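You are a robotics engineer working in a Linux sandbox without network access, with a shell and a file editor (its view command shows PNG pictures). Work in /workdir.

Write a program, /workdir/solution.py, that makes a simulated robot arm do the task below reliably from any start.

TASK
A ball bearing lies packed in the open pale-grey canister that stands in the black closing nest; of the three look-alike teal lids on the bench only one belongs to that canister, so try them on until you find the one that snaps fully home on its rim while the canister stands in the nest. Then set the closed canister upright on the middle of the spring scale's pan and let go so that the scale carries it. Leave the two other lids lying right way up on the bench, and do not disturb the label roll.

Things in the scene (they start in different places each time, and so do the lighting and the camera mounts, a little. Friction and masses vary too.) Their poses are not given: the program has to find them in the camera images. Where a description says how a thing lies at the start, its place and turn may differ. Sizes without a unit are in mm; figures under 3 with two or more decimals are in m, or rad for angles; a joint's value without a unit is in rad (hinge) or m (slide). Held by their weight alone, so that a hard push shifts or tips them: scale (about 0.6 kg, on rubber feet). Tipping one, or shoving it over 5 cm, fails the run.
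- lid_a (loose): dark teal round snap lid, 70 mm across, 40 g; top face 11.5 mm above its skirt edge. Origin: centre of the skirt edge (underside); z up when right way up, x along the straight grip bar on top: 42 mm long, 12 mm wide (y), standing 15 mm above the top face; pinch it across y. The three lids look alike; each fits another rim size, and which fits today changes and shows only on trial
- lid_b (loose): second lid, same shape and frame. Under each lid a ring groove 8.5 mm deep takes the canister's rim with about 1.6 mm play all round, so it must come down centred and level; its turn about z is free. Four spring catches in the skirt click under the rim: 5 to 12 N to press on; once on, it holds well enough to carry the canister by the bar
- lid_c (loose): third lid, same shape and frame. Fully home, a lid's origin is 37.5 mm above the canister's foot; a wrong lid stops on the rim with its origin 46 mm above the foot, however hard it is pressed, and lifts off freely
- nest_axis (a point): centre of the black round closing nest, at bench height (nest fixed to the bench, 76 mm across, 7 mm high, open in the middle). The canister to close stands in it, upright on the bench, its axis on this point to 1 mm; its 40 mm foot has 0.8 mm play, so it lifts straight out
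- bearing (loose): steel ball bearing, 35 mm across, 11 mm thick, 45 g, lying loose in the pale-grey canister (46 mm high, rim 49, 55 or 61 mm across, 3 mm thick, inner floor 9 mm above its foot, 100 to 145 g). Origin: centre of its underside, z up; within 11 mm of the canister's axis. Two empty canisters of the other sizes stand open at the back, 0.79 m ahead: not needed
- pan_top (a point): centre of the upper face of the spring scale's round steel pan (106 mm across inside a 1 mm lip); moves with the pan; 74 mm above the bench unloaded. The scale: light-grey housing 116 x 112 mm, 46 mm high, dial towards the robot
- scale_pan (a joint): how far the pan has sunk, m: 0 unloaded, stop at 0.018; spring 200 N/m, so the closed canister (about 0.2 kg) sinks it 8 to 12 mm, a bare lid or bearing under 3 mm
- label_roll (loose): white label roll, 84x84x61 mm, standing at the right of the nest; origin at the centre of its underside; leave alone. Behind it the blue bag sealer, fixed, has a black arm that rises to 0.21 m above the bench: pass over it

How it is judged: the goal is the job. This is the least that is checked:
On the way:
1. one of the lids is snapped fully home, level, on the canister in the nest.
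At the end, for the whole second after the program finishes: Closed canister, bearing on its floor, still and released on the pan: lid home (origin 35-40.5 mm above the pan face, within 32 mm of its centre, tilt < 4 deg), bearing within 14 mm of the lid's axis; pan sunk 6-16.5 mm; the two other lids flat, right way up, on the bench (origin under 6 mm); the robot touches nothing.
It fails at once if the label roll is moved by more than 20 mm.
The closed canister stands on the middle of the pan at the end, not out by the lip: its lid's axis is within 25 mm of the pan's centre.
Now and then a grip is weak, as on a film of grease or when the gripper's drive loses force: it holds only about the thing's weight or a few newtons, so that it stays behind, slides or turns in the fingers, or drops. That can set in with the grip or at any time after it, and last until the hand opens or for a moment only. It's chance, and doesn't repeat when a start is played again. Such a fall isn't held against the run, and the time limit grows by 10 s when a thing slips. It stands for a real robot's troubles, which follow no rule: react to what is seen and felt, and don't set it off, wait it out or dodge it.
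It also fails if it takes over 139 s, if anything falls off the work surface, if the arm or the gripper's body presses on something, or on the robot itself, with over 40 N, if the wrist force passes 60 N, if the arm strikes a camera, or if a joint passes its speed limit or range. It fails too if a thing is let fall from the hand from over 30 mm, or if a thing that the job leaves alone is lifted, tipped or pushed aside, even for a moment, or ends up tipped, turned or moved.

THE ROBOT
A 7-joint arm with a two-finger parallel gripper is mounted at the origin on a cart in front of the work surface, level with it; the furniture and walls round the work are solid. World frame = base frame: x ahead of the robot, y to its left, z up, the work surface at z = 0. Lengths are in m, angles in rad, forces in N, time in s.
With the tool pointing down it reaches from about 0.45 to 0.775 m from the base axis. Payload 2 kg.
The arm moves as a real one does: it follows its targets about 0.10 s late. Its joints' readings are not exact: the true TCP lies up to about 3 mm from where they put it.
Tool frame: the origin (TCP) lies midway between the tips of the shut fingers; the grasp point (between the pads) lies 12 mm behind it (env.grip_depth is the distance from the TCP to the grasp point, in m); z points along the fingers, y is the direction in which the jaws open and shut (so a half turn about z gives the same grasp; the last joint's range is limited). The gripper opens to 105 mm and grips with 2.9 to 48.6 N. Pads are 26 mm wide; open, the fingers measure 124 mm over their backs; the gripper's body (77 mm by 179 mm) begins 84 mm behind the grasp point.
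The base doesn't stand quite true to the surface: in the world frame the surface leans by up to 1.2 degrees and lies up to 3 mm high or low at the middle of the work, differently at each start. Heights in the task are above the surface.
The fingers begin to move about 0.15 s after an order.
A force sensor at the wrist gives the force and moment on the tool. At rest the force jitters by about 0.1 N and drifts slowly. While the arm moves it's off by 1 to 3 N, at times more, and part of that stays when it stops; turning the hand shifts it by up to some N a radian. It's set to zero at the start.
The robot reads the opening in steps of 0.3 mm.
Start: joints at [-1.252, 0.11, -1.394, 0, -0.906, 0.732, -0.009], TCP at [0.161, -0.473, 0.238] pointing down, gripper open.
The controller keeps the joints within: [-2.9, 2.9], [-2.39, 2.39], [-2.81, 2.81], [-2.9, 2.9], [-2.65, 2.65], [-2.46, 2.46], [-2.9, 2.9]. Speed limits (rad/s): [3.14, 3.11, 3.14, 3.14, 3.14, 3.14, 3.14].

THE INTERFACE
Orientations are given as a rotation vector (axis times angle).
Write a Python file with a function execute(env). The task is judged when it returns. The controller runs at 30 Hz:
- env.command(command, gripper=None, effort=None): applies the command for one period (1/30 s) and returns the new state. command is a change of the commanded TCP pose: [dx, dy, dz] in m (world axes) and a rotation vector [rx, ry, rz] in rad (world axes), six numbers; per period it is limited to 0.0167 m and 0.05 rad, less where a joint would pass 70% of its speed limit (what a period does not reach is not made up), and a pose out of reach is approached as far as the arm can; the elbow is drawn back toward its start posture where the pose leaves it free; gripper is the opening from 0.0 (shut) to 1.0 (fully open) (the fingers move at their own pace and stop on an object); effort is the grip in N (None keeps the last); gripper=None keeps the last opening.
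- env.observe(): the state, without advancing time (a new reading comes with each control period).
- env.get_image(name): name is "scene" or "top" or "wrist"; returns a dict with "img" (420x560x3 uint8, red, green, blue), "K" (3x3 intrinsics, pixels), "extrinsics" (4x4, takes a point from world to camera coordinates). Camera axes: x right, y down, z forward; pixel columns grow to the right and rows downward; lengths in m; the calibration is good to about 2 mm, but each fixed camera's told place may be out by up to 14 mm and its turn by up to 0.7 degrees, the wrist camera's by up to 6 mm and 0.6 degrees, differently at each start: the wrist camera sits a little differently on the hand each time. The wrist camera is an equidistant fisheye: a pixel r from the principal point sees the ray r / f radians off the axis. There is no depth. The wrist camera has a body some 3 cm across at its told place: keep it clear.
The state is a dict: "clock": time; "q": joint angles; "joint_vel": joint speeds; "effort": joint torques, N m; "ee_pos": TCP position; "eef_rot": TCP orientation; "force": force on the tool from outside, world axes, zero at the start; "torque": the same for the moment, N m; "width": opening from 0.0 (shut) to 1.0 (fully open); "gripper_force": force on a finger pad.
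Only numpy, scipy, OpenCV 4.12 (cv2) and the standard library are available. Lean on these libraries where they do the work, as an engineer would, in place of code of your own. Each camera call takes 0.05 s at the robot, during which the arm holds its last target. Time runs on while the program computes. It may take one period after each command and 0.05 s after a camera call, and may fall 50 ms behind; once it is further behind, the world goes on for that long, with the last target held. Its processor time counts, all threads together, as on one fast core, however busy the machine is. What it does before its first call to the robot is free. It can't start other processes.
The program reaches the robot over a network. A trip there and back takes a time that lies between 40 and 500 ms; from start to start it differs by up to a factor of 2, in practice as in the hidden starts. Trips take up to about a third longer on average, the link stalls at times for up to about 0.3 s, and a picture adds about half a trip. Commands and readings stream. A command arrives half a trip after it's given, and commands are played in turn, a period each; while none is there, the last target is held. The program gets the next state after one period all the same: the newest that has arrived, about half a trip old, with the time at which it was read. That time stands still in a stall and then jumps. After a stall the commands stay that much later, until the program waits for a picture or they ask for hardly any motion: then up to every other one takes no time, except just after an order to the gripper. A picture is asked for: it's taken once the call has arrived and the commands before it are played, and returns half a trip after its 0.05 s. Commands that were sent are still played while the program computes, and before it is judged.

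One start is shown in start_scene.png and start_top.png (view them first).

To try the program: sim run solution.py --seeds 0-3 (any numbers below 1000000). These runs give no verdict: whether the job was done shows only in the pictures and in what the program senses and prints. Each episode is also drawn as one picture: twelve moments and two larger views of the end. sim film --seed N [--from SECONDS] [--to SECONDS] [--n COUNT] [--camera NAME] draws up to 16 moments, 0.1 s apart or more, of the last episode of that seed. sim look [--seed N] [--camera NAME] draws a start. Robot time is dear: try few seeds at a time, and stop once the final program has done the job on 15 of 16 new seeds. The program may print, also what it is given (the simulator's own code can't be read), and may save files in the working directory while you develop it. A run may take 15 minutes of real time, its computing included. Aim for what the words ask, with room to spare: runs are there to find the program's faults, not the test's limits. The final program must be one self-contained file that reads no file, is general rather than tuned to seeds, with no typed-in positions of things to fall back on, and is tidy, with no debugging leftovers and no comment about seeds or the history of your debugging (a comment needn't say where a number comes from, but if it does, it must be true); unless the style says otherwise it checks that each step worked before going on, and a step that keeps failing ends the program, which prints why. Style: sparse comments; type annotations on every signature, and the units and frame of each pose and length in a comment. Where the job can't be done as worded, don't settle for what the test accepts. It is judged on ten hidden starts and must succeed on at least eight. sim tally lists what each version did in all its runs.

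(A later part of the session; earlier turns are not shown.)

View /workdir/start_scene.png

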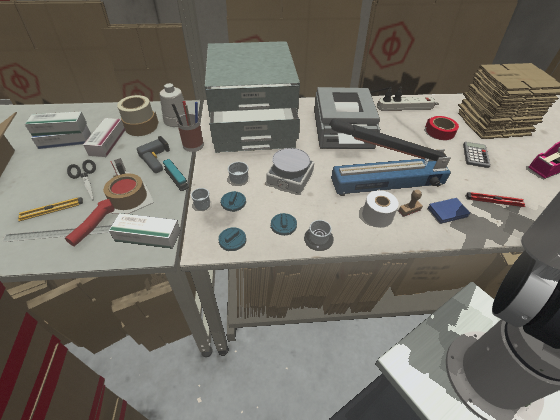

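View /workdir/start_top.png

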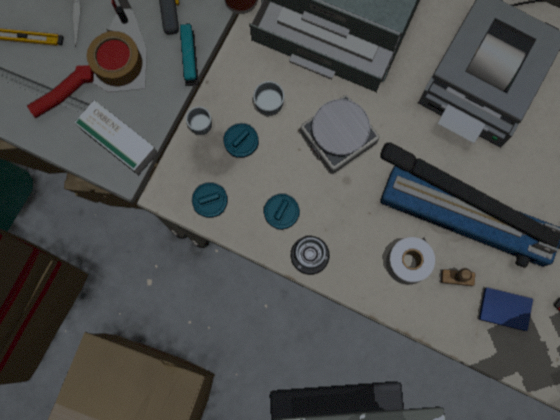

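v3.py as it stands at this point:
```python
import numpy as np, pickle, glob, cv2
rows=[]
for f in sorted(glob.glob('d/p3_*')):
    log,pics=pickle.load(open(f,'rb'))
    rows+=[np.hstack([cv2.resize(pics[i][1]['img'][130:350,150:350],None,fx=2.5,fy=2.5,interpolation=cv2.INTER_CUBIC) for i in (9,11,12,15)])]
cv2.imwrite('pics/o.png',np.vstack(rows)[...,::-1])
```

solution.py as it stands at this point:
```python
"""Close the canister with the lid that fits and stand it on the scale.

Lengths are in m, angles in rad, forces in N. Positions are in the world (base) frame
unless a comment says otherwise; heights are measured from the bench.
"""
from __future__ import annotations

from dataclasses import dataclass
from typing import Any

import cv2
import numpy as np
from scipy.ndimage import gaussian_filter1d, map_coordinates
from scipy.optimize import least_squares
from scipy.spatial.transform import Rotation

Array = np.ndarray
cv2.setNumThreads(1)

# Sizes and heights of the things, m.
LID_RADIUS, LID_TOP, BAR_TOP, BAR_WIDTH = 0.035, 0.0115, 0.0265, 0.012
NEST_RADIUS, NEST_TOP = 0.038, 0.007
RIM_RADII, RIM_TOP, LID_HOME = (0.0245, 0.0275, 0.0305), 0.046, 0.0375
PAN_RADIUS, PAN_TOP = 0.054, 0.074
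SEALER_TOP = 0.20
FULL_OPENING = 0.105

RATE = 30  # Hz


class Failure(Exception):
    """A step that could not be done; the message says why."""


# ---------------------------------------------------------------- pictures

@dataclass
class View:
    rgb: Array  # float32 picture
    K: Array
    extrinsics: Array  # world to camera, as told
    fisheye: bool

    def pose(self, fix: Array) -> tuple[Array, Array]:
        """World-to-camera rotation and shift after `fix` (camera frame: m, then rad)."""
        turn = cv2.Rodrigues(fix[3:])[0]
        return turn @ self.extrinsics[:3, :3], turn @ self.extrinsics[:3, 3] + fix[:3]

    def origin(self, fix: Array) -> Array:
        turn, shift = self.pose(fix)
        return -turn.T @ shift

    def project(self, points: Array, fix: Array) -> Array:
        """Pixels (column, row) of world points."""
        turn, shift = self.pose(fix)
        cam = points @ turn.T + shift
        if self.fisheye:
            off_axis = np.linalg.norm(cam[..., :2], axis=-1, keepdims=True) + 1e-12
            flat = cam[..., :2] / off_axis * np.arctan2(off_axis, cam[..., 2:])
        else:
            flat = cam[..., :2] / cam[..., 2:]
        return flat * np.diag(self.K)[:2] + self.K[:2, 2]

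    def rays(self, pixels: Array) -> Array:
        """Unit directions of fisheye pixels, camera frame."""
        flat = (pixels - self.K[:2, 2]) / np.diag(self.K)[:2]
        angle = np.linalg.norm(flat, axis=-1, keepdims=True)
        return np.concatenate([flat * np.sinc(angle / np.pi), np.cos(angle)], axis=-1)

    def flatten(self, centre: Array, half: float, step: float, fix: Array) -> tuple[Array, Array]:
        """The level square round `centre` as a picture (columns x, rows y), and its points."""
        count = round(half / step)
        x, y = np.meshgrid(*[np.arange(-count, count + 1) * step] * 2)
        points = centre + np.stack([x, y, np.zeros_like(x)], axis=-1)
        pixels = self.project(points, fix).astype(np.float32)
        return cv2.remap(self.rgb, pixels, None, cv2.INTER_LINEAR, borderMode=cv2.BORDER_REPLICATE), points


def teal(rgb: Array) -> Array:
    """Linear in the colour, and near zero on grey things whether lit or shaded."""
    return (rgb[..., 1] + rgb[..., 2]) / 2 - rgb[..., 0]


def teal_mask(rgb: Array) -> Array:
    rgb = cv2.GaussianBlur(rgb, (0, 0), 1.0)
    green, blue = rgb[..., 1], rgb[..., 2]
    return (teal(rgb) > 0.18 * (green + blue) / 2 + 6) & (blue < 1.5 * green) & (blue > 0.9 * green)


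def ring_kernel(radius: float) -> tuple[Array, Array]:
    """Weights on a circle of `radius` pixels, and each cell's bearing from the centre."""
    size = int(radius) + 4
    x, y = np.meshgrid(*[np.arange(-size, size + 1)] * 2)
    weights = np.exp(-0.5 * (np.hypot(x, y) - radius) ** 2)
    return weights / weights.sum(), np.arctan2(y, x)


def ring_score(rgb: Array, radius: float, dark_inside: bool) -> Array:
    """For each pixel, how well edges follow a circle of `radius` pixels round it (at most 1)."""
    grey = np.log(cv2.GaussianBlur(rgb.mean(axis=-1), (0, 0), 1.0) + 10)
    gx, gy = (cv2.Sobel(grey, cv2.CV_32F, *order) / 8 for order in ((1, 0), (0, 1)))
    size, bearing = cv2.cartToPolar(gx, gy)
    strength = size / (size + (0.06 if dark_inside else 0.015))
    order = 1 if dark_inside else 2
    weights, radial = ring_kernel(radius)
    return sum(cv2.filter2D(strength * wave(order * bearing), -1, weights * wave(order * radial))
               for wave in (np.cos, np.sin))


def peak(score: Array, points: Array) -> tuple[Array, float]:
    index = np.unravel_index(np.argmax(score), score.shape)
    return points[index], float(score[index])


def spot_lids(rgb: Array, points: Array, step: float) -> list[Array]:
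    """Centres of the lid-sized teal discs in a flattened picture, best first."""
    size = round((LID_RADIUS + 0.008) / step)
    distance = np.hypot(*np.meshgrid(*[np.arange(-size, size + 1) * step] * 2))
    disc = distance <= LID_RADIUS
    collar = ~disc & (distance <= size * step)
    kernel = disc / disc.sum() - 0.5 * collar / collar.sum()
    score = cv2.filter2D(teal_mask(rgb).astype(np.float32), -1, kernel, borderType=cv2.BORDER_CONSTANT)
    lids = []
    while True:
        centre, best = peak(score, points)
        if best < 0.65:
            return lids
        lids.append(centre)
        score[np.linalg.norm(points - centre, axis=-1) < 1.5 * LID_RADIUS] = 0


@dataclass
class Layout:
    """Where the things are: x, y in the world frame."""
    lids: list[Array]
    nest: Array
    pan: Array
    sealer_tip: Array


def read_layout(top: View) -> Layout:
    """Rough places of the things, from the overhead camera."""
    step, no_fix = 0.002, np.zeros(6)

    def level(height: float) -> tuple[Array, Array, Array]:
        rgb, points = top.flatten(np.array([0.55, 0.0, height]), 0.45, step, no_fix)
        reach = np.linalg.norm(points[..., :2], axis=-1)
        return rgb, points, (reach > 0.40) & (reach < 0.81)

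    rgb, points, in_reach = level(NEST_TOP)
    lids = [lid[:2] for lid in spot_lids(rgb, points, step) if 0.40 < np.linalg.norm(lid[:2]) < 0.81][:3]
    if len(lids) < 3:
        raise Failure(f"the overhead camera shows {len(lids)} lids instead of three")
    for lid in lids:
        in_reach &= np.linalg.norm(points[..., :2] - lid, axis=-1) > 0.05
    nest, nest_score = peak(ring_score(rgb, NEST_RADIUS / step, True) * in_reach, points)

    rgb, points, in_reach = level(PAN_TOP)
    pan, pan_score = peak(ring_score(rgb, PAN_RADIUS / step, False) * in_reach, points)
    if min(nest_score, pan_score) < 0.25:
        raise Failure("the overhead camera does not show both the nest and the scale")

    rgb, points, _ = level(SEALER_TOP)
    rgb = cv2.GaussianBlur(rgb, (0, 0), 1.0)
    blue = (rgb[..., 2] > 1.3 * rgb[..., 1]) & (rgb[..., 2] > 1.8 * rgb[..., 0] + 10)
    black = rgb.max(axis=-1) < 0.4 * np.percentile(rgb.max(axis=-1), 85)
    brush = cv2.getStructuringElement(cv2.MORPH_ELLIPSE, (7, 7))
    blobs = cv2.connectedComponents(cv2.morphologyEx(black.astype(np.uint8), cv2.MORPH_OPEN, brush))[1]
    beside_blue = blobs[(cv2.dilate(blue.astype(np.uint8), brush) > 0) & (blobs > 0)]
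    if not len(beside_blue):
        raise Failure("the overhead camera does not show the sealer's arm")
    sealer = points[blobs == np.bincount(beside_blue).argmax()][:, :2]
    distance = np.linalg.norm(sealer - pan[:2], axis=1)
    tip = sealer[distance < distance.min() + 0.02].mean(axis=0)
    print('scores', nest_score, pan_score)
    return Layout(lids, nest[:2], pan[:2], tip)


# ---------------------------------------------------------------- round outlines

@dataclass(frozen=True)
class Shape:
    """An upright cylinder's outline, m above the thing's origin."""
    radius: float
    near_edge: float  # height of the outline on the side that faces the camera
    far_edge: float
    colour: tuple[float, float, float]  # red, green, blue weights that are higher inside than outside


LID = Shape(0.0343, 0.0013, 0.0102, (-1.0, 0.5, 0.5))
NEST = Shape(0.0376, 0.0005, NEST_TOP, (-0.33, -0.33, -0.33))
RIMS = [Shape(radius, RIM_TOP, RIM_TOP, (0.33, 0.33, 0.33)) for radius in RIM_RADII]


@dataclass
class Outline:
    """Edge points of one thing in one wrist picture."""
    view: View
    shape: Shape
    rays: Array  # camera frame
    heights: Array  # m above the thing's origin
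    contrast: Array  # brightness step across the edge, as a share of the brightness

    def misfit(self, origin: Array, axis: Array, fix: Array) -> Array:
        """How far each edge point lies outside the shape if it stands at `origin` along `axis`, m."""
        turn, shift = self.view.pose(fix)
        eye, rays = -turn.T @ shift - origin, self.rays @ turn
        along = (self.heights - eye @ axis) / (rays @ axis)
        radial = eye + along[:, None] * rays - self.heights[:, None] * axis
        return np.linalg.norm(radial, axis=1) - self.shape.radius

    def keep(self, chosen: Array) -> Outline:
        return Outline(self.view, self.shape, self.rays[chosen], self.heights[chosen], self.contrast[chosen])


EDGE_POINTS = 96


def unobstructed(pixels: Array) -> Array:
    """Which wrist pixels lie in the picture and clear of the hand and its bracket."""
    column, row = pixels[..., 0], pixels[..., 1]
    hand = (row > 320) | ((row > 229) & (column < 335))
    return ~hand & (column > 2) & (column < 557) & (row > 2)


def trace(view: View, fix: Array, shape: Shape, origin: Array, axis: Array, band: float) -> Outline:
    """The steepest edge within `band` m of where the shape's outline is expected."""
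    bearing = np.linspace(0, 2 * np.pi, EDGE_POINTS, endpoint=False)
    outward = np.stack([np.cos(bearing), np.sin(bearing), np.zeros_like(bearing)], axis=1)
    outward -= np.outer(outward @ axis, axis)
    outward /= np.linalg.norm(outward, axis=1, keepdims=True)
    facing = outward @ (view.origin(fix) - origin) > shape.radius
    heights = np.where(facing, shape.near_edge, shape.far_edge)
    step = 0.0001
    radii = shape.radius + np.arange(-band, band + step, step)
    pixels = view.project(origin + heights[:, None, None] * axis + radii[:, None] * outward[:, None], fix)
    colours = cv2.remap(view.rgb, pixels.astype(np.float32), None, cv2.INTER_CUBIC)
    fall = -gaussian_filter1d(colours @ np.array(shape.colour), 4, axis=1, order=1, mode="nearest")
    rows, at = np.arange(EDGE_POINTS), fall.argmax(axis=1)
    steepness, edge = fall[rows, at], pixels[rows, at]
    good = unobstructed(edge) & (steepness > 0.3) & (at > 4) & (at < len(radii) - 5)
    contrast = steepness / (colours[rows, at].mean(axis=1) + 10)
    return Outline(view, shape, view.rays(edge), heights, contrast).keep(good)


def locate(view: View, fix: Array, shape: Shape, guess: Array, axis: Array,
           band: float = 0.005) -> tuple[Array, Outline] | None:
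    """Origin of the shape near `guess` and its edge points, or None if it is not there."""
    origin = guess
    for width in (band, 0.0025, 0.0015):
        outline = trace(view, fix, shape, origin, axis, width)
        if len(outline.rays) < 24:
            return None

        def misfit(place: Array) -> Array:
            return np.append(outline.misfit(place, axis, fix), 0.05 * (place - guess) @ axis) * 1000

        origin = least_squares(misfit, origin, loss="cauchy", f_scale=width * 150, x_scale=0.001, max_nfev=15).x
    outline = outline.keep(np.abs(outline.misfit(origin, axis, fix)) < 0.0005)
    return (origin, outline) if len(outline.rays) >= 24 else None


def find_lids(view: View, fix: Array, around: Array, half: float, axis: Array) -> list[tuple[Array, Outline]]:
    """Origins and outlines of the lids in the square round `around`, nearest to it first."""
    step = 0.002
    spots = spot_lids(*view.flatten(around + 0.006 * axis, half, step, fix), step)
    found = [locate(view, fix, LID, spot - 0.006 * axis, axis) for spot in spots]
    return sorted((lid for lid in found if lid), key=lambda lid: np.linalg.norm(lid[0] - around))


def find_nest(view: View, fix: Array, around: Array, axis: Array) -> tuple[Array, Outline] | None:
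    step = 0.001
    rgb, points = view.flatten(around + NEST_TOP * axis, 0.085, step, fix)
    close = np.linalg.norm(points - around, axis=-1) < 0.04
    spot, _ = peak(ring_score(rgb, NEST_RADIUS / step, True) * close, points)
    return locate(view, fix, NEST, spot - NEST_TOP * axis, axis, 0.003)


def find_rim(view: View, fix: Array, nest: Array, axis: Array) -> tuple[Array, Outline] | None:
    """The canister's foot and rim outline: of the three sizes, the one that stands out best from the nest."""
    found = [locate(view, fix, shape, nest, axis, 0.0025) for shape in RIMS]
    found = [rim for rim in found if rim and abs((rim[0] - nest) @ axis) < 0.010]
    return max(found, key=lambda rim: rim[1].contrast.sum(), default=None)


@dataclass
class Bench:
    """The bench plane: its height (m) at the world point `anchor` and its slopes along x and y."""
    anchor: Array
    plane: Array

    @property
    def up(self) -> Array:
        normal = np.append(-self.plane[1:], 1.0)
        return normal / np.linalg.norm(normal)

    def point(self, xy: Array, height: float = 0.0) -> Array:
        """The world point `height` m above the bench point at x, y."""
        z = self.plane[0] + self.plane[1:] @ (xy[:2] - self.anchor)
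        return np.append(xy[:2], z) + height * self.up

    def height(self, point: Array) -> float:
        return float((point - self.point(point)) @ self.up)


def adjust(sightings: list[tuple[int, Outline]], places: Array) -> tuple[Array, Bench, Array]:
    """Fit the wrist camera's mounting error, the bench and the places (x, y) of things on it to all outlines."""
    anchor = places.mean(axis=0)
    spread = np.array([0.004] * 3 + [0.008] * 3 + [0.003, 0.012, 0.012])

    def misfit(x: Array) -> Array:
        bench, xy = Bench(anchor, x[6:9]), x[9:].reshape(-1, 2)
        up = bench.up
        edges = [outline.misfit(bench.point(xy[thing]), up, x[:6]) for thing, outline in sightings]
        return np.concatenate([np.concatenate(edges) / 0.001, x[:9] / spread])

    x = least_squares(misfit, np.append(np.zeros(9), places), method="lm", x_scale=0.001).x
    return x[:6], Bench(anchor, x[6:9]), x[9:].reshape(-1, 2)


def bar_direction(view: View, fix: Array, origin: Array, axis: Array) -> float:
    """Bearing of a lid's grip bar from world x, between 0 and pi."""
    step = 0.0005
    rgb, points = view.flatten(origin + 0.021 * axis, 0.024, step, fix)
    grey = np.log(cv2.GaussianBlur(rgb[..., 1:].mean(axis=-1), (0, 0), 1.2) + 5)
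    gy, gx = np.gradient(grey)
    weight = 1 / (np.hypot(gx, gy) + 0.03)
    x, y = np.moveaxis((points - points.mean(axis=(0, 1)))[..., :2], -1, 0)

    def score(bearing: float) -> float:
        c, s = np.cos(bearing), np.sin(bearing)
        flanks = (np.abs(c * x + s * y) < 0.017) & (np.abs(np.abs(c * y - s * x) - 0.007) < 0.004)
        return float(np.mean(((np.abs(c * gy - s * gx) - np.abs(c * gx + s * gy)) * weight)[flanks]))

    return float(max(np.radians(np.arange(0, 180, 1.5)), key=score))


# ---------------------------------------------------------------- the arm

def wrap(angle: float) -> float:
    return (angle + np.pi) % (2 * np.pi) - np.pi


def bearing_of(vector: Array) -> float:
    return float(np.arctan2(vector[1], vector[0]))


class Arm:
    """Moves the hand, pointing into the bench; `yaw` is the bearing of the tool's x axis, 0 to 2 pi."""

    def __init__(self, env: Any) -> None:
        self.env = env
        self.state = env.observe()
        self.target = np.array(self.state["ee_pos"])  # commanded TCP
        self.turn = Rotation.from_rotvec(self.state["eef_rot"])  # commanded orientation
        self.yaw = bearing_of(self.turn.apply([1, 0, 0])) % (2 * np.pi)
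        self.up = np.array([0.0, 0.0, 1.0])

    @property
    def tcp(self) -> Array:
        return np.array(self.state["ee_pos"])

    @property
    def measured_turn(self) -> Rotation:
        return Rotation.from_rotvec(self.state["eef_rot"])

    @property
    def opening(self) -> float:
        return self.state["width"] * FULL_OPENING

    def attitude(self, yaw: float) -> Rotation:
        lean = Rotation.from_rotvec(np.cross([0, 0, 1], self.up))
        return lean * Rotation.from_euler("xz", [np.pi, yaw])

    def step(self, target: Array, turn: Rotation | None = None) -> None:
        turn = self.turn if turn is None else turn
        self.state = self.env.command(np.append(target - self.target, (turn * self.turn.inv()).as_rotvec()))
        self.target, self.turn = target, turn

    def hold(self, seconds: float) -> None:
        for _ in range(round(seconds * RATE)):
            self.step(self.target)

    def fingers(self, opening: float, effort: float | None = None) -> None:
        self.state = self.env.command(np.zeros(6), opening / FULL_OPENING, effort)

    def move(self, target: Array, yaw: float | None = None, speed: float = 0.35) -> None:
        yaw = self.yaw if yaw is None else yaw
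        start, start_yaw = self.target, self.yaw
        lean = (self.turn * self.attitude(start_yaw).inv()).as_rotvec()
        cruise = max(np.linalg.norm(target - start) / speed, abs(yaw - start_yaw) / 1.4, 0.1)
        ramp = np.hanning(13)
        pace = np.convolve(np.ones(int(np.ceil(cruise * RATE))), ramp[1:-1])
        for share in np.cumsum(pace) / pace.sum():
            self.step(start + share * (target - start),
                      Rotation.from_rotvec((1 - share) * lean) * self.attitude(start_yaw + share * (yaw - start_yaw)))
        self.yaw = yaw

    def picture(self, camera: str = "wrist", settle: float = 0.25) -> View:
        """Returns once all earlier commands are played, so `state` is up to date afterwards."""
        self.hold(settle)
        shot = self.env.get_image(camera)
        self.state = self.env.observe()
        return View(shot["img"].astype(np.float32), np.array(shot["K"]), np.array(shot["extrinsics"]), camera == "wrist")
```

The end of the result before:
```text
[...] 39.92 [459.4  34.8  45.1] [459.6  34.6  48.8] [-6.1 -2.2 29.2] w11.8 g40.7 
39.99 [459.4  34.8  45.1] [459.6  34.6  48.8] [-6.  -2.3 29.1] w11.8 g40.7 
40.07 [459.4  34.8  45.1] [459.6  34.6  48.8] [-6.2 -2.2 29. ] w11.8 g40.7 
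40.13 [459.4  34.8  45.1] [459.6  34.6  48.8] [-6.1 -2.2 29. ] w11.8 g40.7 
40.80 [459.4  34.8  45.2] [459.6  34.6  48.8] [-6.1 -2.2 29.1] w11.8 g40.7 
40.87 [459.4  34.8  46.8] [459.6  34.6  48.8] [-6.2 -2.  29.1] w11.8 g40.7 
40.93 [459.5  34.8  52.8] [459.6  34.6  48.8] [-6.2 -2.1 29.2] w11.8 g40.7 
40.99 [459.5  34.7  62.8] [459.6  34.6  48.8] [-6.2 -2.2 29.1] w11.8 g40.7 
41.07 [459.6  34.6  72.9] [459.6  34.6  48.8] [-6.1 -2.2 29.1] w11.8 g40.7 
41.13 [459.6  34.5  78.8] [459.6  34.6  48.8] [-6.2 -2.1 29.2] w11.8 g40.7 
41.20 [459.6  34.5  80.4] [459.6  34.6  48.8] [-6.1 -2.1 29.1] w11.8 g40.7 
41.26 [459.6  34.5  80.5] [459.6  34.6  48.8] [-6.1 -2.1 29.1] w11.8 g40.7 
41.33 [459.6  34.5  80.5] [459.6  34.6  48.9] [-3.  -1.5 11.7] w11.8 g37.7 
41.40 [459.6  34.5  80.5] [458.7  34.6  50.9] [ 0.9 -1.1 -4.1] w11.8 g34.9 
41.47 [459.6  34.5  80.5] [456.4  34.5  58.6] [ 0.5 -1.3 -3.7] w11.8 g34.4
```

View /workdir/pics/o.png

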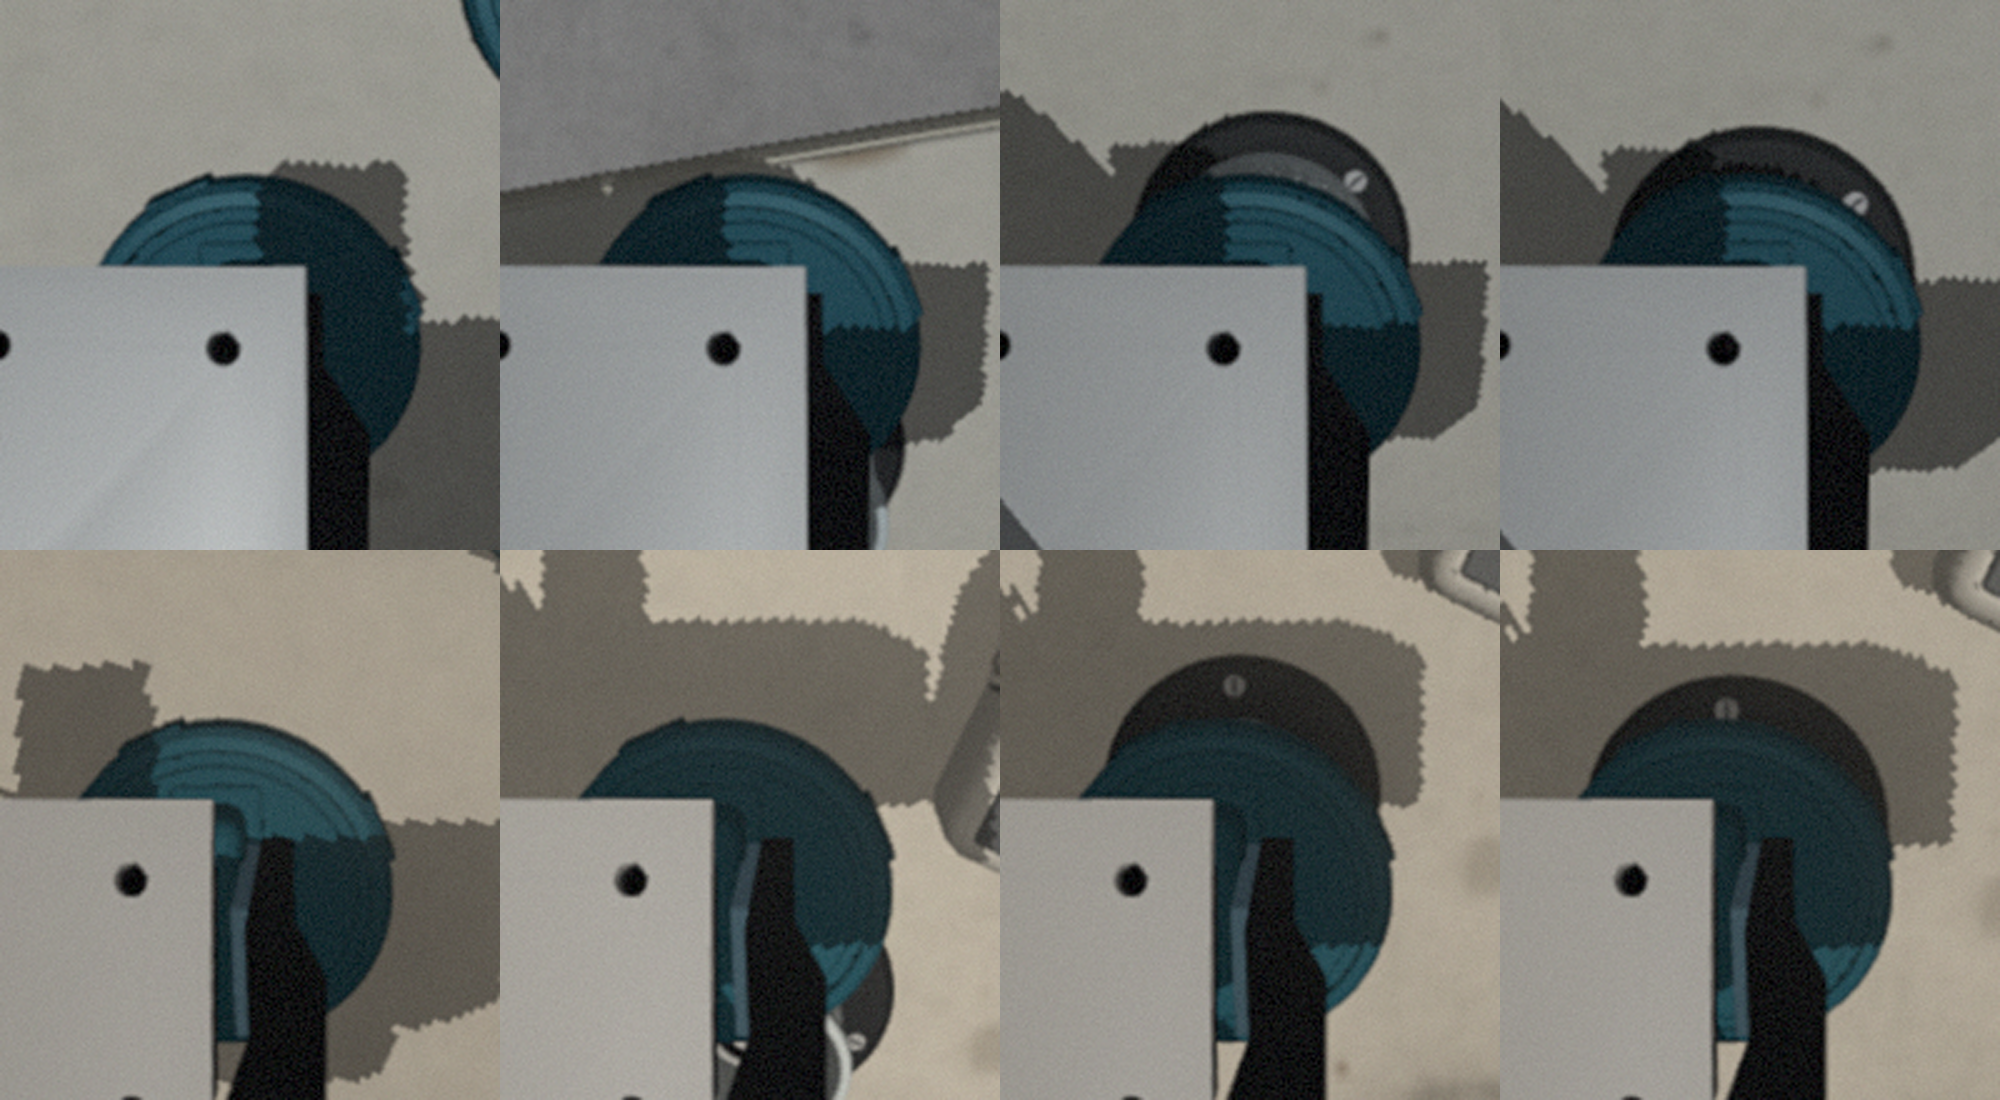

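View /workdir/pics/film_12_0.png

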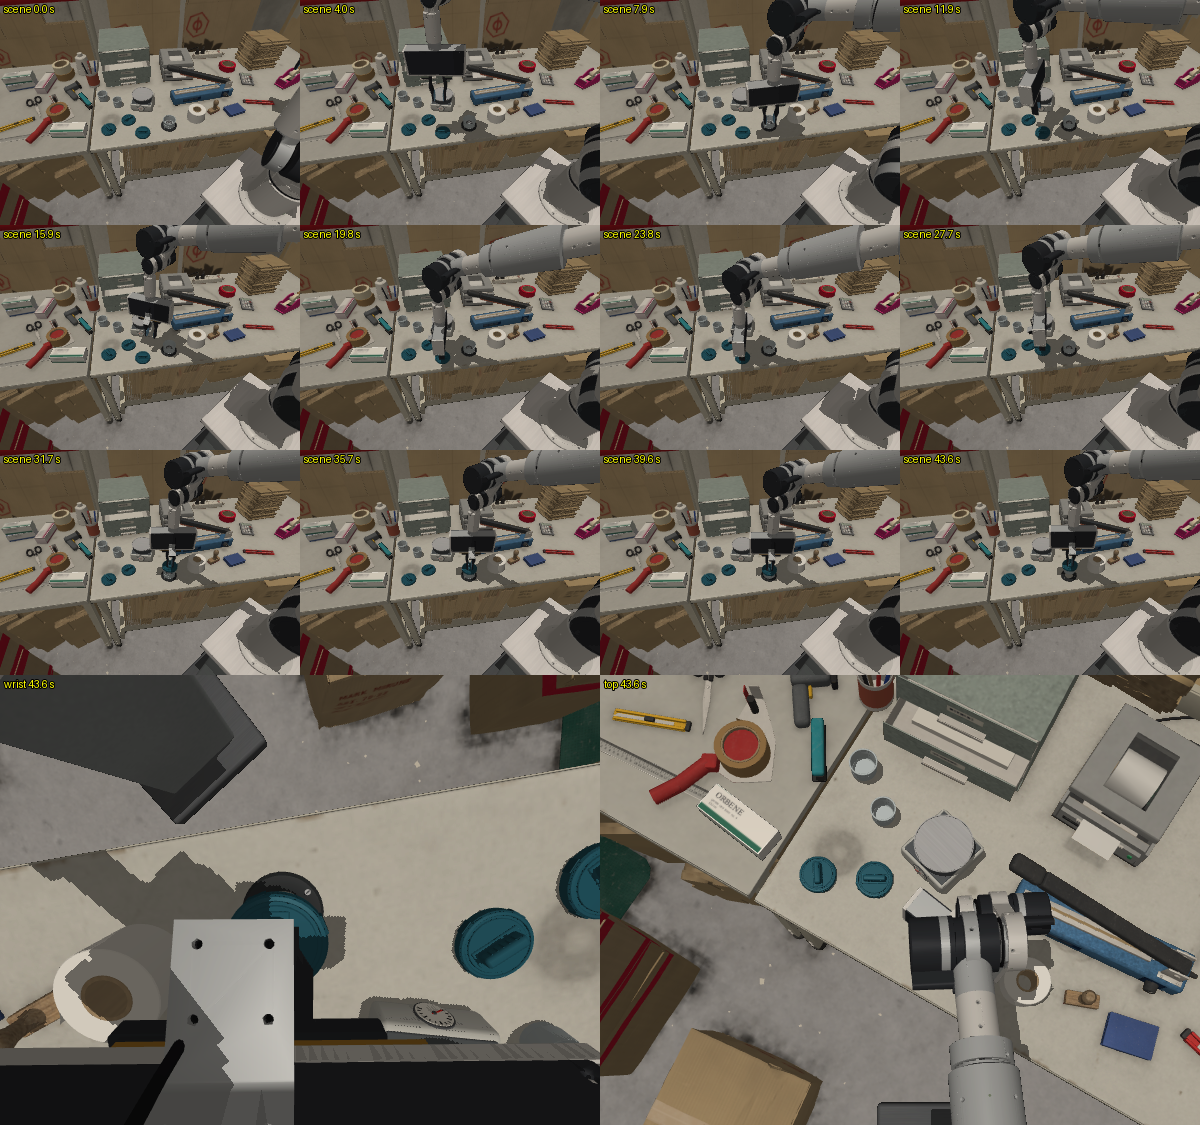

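```bash
cd /workdir; sed -i 's/hand = (row > 320) | ((row > 229) & (column < 335))/hand = (row > 300) | ((row > 229) \& (column < 290))/' solution.py; cat > v8.py <<'E'
import pickle,glob,numpy as np
from solution import *
np.set_printoptions(precision=2, suppress=True,linewidth=200)
Z=np.array([0,0,1.]);F=np.zeros(6)
for f,touch in zip(sorted(glob.glob('d/p3_*')),(0.0114,0.0093)):
    log,pics=pickle.load(open(f,'rb'))
    V=[View(im['img'].astype(np.float32),im['K'],im['extrinsics'],n=='wrist') for n,im,s in pics]
    L=read_layout(V[0]);S=[];c=np.mean(L.lids,0)
    for k,v in enumerate(V[1:7]):
        for o,ol in find_lids(v,F,np.append(c,0),0.17,Z):
            if len(ol.rays)>50: S.append((int(np.argmin([np.linalg.norm(o[:2]-l) for l in L.lids])),ol))
        if k<=3:
            o,ol=find_nest(v,F,np.append(L.nest,0),Z); S.append((3,ol))
            if k>0: o,ol=find_rim(v,F,o,Z); S.append((4,ol))
    fix,b,xy=adjust(S,np.array(L.lids+[L.nest]*2))
    d=touch-LID_TOP; b.plane[0]+=d; fix[:3]-=d*V[6].pose(fix)[0]@b.up
    for k in (9,10,11,12,14,15,16):
        s=pics[k][2]; R=Rotation.from_rotvec(s['eef_rot']); g=s['ee_pos']+R.apply([0,0,LID_TOP]); ax=-R.apply(Z)
        o,ol=locate(V[k],fix,LID,g,ax,0.004)
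        r=least_squares(lambda p:ol.misfit(g+R.apply([p[0],p[1],0]),ax,fix)*1000,[0,0]).x
        print(k,len(ol.rays),R.inv().apply(o-g)*1000,r*1000,end=' ')
        if k>=12:
            n=locate(V[k],fix,NEST,b.point(xy[3]),b.up,0.003)
            if n:
                r=least_squares(lambda p:n[1].misfit(b.point(p),b.up,fix)*1000,xy[3]).x
                print('nest',len(n[1].rays),R.inv().apply(n[0]-b.point(xy[3]))*1000,R.inv().apply(b.point(r)-b.point(xy[3]))*1000,end='')
        print()
E
python3 v8.py
```

```text
scores 0.6332587003707886 0.5722789764404297
9 37 [-0.29 -0.1  -2.54] [ 0.24 -0.19] 
10 37 [-0.53 -0.12 -2.46] [-0.01 -0.21] 
11 34 [-0.5   0.02 -3.21] [ 0.24 -0.11] 
12 27 [-0.69  0.32 -1.86] [-0.25  0.21] nest 50 [-0.29 -0.08 -0.92] [-0.19 -0.05  0.  ]
14 29 [-0.03  0.13 -3.41] [ 0.81 -0.09] nest 50 [-0.34 -0.11 -1.3 ] [-0.2  -0.09  0.  ]
15 31 [-1.01  0.11 -3.73] [-0.15 -0.1 ] nest 48 [-0.34 -0.05 -1.18] [-0.21 -0.02  0.  ]
16 31 [-0.9   0.05 -3.49] [-0.08 -0.23] nest 48 [-0.3  -0.17 -1.68] [-0.09 -0.2   0.  ]
scores 0.7223060131072998 0.6248709559440613
9 38 [-0.68  0.13 -2.8 ] [-0.05  0.06] 
10 38 [-0.77  0.07 -2.2 ] [-0.29 -0.04] 
11 37 [-0.29  1.65 -2.18] [0.21 1.6 ] 
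12 34 [-1.36 -0.27 -2.7 ] [-0.74 -0.37] nest 48 [-0.12 -0.02 -1.15] [ 0.    0.08 -0.  ]
14 32 [-0.66  0.12 -2.45] [-0.1   0.01] nest 49 [-0.15  0.03 -1.18] [-0.03  0.07 -0.  ]
15 35 [-1.23  0.21 -3.41] [-0.52  0.06] nest 48 [-0.14  0.01 -1.39] [ 0.06  0.05 -0.  ]
16 34 [-0.79 -0.32 -1.82] [-0.42 -0.4 ] nest 51 [-0.14 -0.   -1.26] [-0.01  0.05  0.  ]
```

```bash
cd /workdir; cat >> v8.py <<'E'
    rows=globals().setdefault('rows',[])
    for k in (9,11,12):
        s=pics[k][2]; R=Rotation.from_rotvec(s['eef_rot'])
        a=np.radians(np.arange(60,330,.25)); r=np.arange(0.040,0.030,-0.0001)
        P=s['ee_pos']+R.apply(np.stack([r[:,None]*np.cos(a),r[:,None]*np.sin(a),np.full((len(r),len(a)),LID_TOP-0.0013)],-1).reshape(-1,3))
        px=V[k].project(P,fix).reshape(len(r),len(a),2).astype(np.float32); c=cv2.remap(V[k].rgb,px,None,cv2.INTER_CUBIC)
        t=np.hstack([c*2,np.repeat(teal(c)[...,None]*5+60,3,-1)]); t[57,::8]=(255,0,0); t[:8,::120]=(255,255,0); rows.append(t)
cv2.imwrite('pics/o.png',np.clip(np.vstack(rows),0,255)[...,::-1].astype(np.uint8))
E
python3 v8.py >/dev/null
```

View /workdir/pics/o.png

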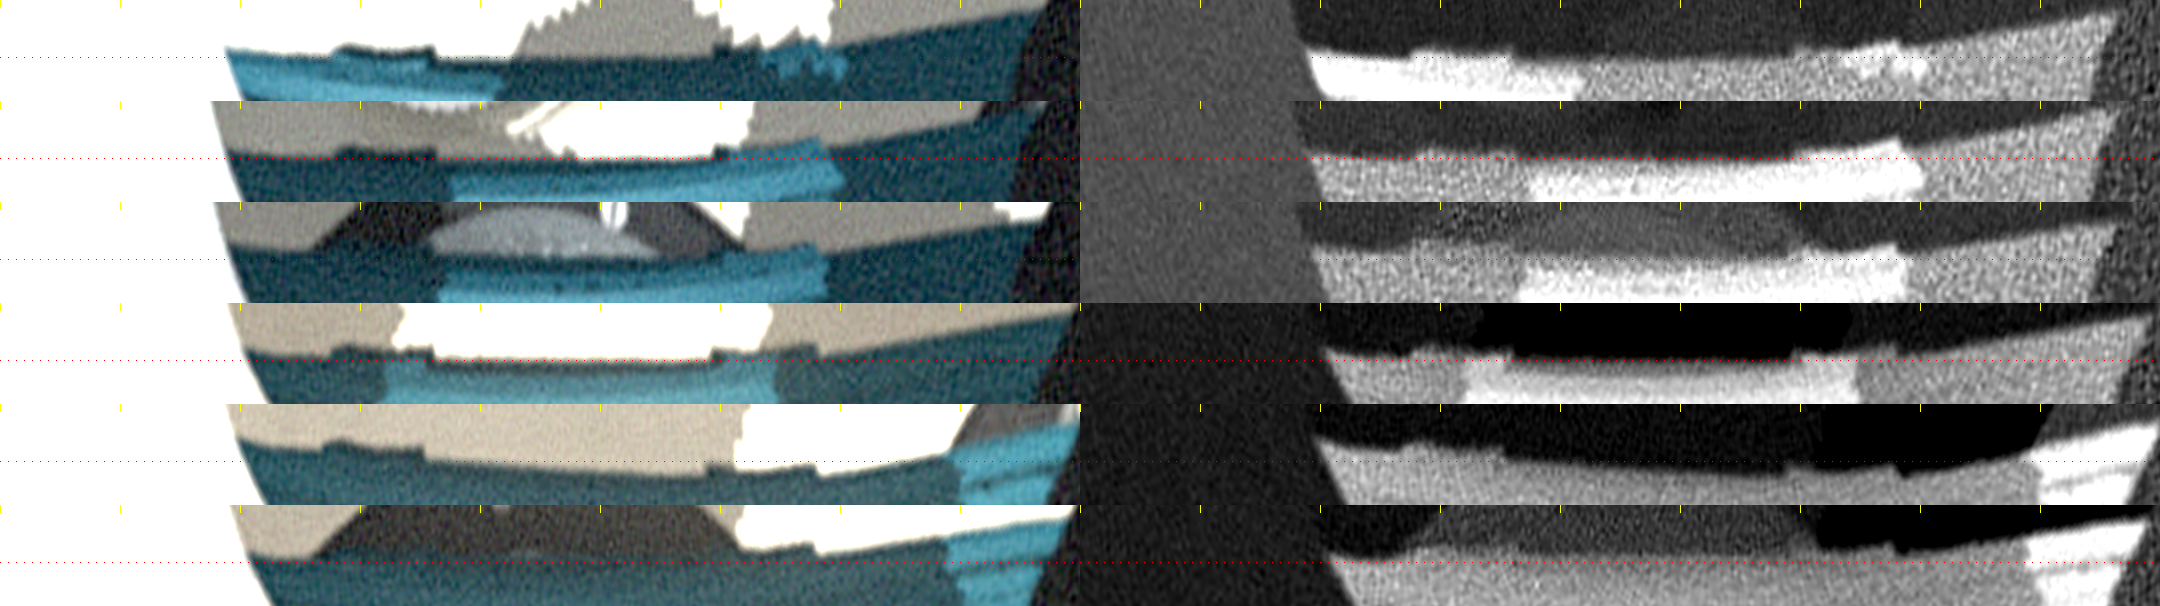

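```bash
cd /workdir; python3 - <<'E'
s=open('solution.py').read()
s=s.replace("(-1.0, 0.5, 0.5))","(-1.0, 0.33, 0.33))")
s=s.replace('''def trace(view: View, fix: Array, shape: Shape, origin: Array, axis: Array, band: float) -> Outline:
    """The steepest edge within `band` m of where the shape's outline is expected."""
    bearing = np.linspace(0, 2 * np.pi, EDGE_POINTS, endpoint=False)
''','''def trace(view: View, fix: Array, shape: Shape, origin: Array, axis: Array, band: float, bearing: Array) -> Outline:
    """At each bearing, the steepest edge within `band` m of where the shape's outline is expected."""
''').replace("np.arange(EDGE_POINTS), fall","np.arange(len(bearing)), fall").replace("EDGE_POINTS = 96","""ALL_ROUND = np.radians(np.arange(0, 360, 3.75))
# Bearings from a lid's bar that miss its four protruding catches.
BETWEEN_CATCHES = np.radians([angle for angle in range(0, 360, 2) if abs(angle % 90 - 22.5) > 17])""")
s=s.replace("band: float = 0.005)","band: float = 0.005, bearings: Array = ALL_ROUND)").replace("origin, axis, width)","origin, axis, width, bearings)")
open('solution.py','w').write(s)
s=open('v8.py').read()
s=s.replace("o,ol=locate(V[k],fix,LID,g,ax,0.004)","o,ol=locate(V[k],fix,LID,g,ax,0.004,BETWEEN_CATCHES+bearing_of(R.apply([1,0,0])))")
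s=s.replace("s=pics[k][2]; R=Rotation.from_rotvec(s['eef_rot']); g=s['ee_pos']+","s=pics[k][2]; T=np.linalg.inv(V[k].extrinsics)@M; print('%.2f'%(1000*np.linalg.norm(T[:3,3]-s['ee_pos'])),'%.3f'%abs(s['joint_vel']).max(),end=' '); R=Rotation.from_matrix(T[:3,:3]); g=T[:3,3]+")
s=s.replace("    d=touch","    s=pics[14][2];T=np.eye(4);T[:3,:3]=Rotation.from_rotvec(s['eef_rot']).as_matrix();T[:3,3]=s['ee_pos'];M=V[14].extrinsics@T; print([round(abs(p[2]['joint_vel']).max(),3) for p in pics]); print(np.linalg.inv(M)*1000)\n    d=touch")
open('v8.py','w').write(s)
E
python3 v5.py | grep -v rms | grep fix; sed -i 's/^run(\[0,1,2\]).*/run([0,1,2]);run([0,1,2,3,6],True)/' v6.py; python3 v6.py | head -40; python3 v8.py
```

```text
fix [  1.28   4.26  -2.2   -0.51  -3.81 -15.05] plane [ 0.77 -4.05 16.08] rim-nest [0.42 0.28]
fix [-0.49  4.82  1.06  1.25  4.91 -4.51] plane [-1.73  1.54 15.93] rim-nest [-0.05  0.09]
fix [ -5.09   2.78  -0.4   -1.34   0.66 -13.58] plane [ -1.6  -16.59   1.87] rim-nest [ 0.28 -0.17]
0.2594911897020302 {'lidR': np.float64(0.27), 'lidNear': np.float64(0.0), 'lidFar': np.float64(0.43)}
[[  1.45   4.15  -1.69  -0.57  -4.55 -15.14   0.48  -4.1   11.01]
 [ -0.42   4.75   1.9    1.49   4.57  -4.67  -1.74   1.52  11.29]
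 [ -5.05   2.64   0.38  -1.36   0.37 -13.62  -1.55 -17.47  -2.29]]
0.2594651278017465 {'lidR': np.float64(0.27), 'lidNear': np.float64(0.0), 'lidFar': np.float64(0.29), 'nestR': np.float64(-0.02), 'rimR': np.float64(-0.02)}
[[  1.46   4.17  -1.77  -0.58  -4.59 -15.15   0.53  -4.09  10.98]
 [ -0.41   4.76   1.82   1.48   4.54  -4.68  -1.69   1.51  11.23]
 [ -5.04   2.66   0.3   -1.37   0.32 -13.64  -1.49 -17.44  -2.36]]
[0.43 0.12]
1 1 [ 0.26  0.16 -1.23] [ 0.02 -0.01] 0.20
1 0 [-0.01 -0.04 -0.3 ] [-0.09 -0.16] 0.24
1 2 [-0.01  0.47 -2.68] [0.18 0.17] 0.21
1 3 [ 0.27 -0.01  0.53] [ 0.19 -0.09] 0.25
2 1 [ 0.2   0.28 -0.76] [-0.19 -0.11] 0.19
2 2 [-0.17 -0.01 -0.28] [-0.2  -0.14] 0.17
2 3 [-0.09 -0.21  1.92] [-0.14 -0.16] 0.20
2 4 [-0.03 -0.02 -1.04] [ 0.02 -0.02] 0.17
3 3 [0.09 0.09 0.35] [0.07 0.1 ] 0.13
3 4 [ 0.03 -0.19  0.71] [ 0.01 -0.18] 0.10
4 2 [-0.13  0.08  0.  ] [-0.13  0.08] 0.22
4 3 [-0.06  0.11  1.19] [-0.11  0.12] 0.16
4 4 [-0.07  0.2  -0.91] [-0.03  0.2 ] 0.16
5 1 [0.1  0.13 0.25] [0.05 0.24] 0.23
5 0 [-0.22  1.87 -1.84] [0.09 0.44] 0.27
6 1 [ 0.13 -0.19 -0.25] [ 0.11 -0.16] 0.19
6 0 [-0.09 -0.27  0.34] [-0.05 -0.18] 0.21
6 2 [-0.07 -0.2  -0.15] [-0.02 -0.17] 0.19
7 1 [ 0.17  0.   -0.11] [0.16 0.01] 0.15
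7 0 [ 0.05  0.02 -0.03] [0.05 0.01] 0.19
7 2 [ 0.12 -0.04 -0.39] [0.23 0.01] 0.21
8 0 [ 0.05 -0.09  0.8 ] [ 0.01 -0.08] 0.17
9 1 [0.05 0.08 0.61] [0.02 0.07] 0.14
9 2 [0.15 0.02 0.21] [0.04 0.01] 0.21
10 1 [-0.01 -0.02 -0.3 ] [-0.13 -0.03] 0.18
10 2 [-0.11  0.02  0.42] [-0.13  0.02] 0.19
[-0.03 -0.08]
1 1 [ 0.06 -0.09 -0.1 ] [ 0.05 -0.09] 0.21
1 0 [ 0.13  0.41 -0.92] [-0.02  0.11] 0.23
1 2 [ 0.05  0.09 -0.39] [0.1  0.03] 0.23
1 3 [-0.31 -0.42 -2.41] [ 0.01 -0.07] 0.18
scores 0.6332587003707886 0.5722789764404297
[np.float64(0.001), np.float64(0.007), np.float64(0.006), np.float64(0.004), np.float64(0.001), np.float64(0.006), np.float64(0.005), np.float64(0.011), np.float64(0.001), np.float64(0.001), np.float64(0.002), np.float64(0.005), np.float64(0.01), np.float64(0.001), np.float64(0.004), np.float64(0.001), np.float64(0.011)]
[[    2.15   969.92   243.43   -70.84]
 [-1000.       2.23    -0.06   -16.58]
 [   -0.6   -243.43   969.92  -179.71]
 [    0.       0.       0.    1000.  ]]
0.72 0.001 9 52 [ 0.24  0.02 -2.68] [ 0.88 -0.21] 
0.77 0.002 10 52 [ 0.14  0.04 -2.76] [ 0.81 -0.18] 
0.81 0.005 11 51 [ 0.07  0.1  -2.98] [ 0.77 -0.13] 
1.22 0.010 12 50 [ 0.08  0.06 -2.71] [ 0.77 -0.18] nest 48 [-0.24  0.07 -1.12] [-0.11  0.09  0.  ]
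0.00 0.004 14 50 [-0.01  0.08 -3.18] [ 0.78 -0.2 ] nest 51 [-0.35  0.04 -1.88] [-0.13  0.04 -0.  ]
0.72 0.001 15 45 [-0.71  0.27 -5.18] [ 0.57 -0.22] nest 48 [-0.3   0.08 -1.3 ] [-0.15  0.11  0.  ]
0.82 0.011 16 46 [-0.03  0.01 -2.78] [ 0.66 -0.23] nest 48 [-0.26 -0.01 -1.71] [-0.04 -0.05 -0.  ]
scores 0.7223060131072998 0.6248709559440613
[np.float64(0.001), np.float64(0.007), np.float64(0.005), np.float64(0.003), np.float64(0.001), np.float64(0.009), np.float64(0.004), np.float64(0.009), np.float64(0.001), np.float64(0.002), np.float64(0.001), np.float64(0.011), np.float64(0.006), np.float64(0.001), np.float64(0.003), np.float64(0.001), np.float64(0.002)]
[[    1.16   970.06   242.86   -71.29]
 [-1000.       1.28    -0.35   -16.52]
 [   -0.65  -242.86   970.06  -179.96]
 [    0.       0.       0.    1000.  ]]
0.61 0.002 9 54 [-0.64 -0.03 -3.2 ] [ 0.1  -0.17] 
0.63 0.001 10 54 [-0.66 -0.04 -3.04] [ 0.04 -0.19] 
2.00 0.011 11 53 [-0.69 -0.03 -3.33] [ 0.08 -0.16] 
1.00 0.006 12 50 [-0.66 -0.06 -2.72] [-0.01 -0.21] nest 48 [-0.07 -0.17 -2.18] [ 0.16 -0.    0.  ]
0.00 0.003 14 46 [-0.6  -0.01 -2.76] [ 0.03 -0.14] nest 49 [-0.03 -0.02 -1.31] [0.11 0.03 0.  ]
0.61 0.001 15 50 [-0.78  0.01 -2.99] [-0.08 -0.13] nest 48 [-0.04 -0.09 -1.73] [ 0.21 -0.04  0.  ]
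0.74 0.002 16 48 [-0.58 -0.03 -2.85] [ 0.06 -0.16] nest 51 [-0.   -0.05 -1.32] [ 0.13 -0.    0.  ]
```

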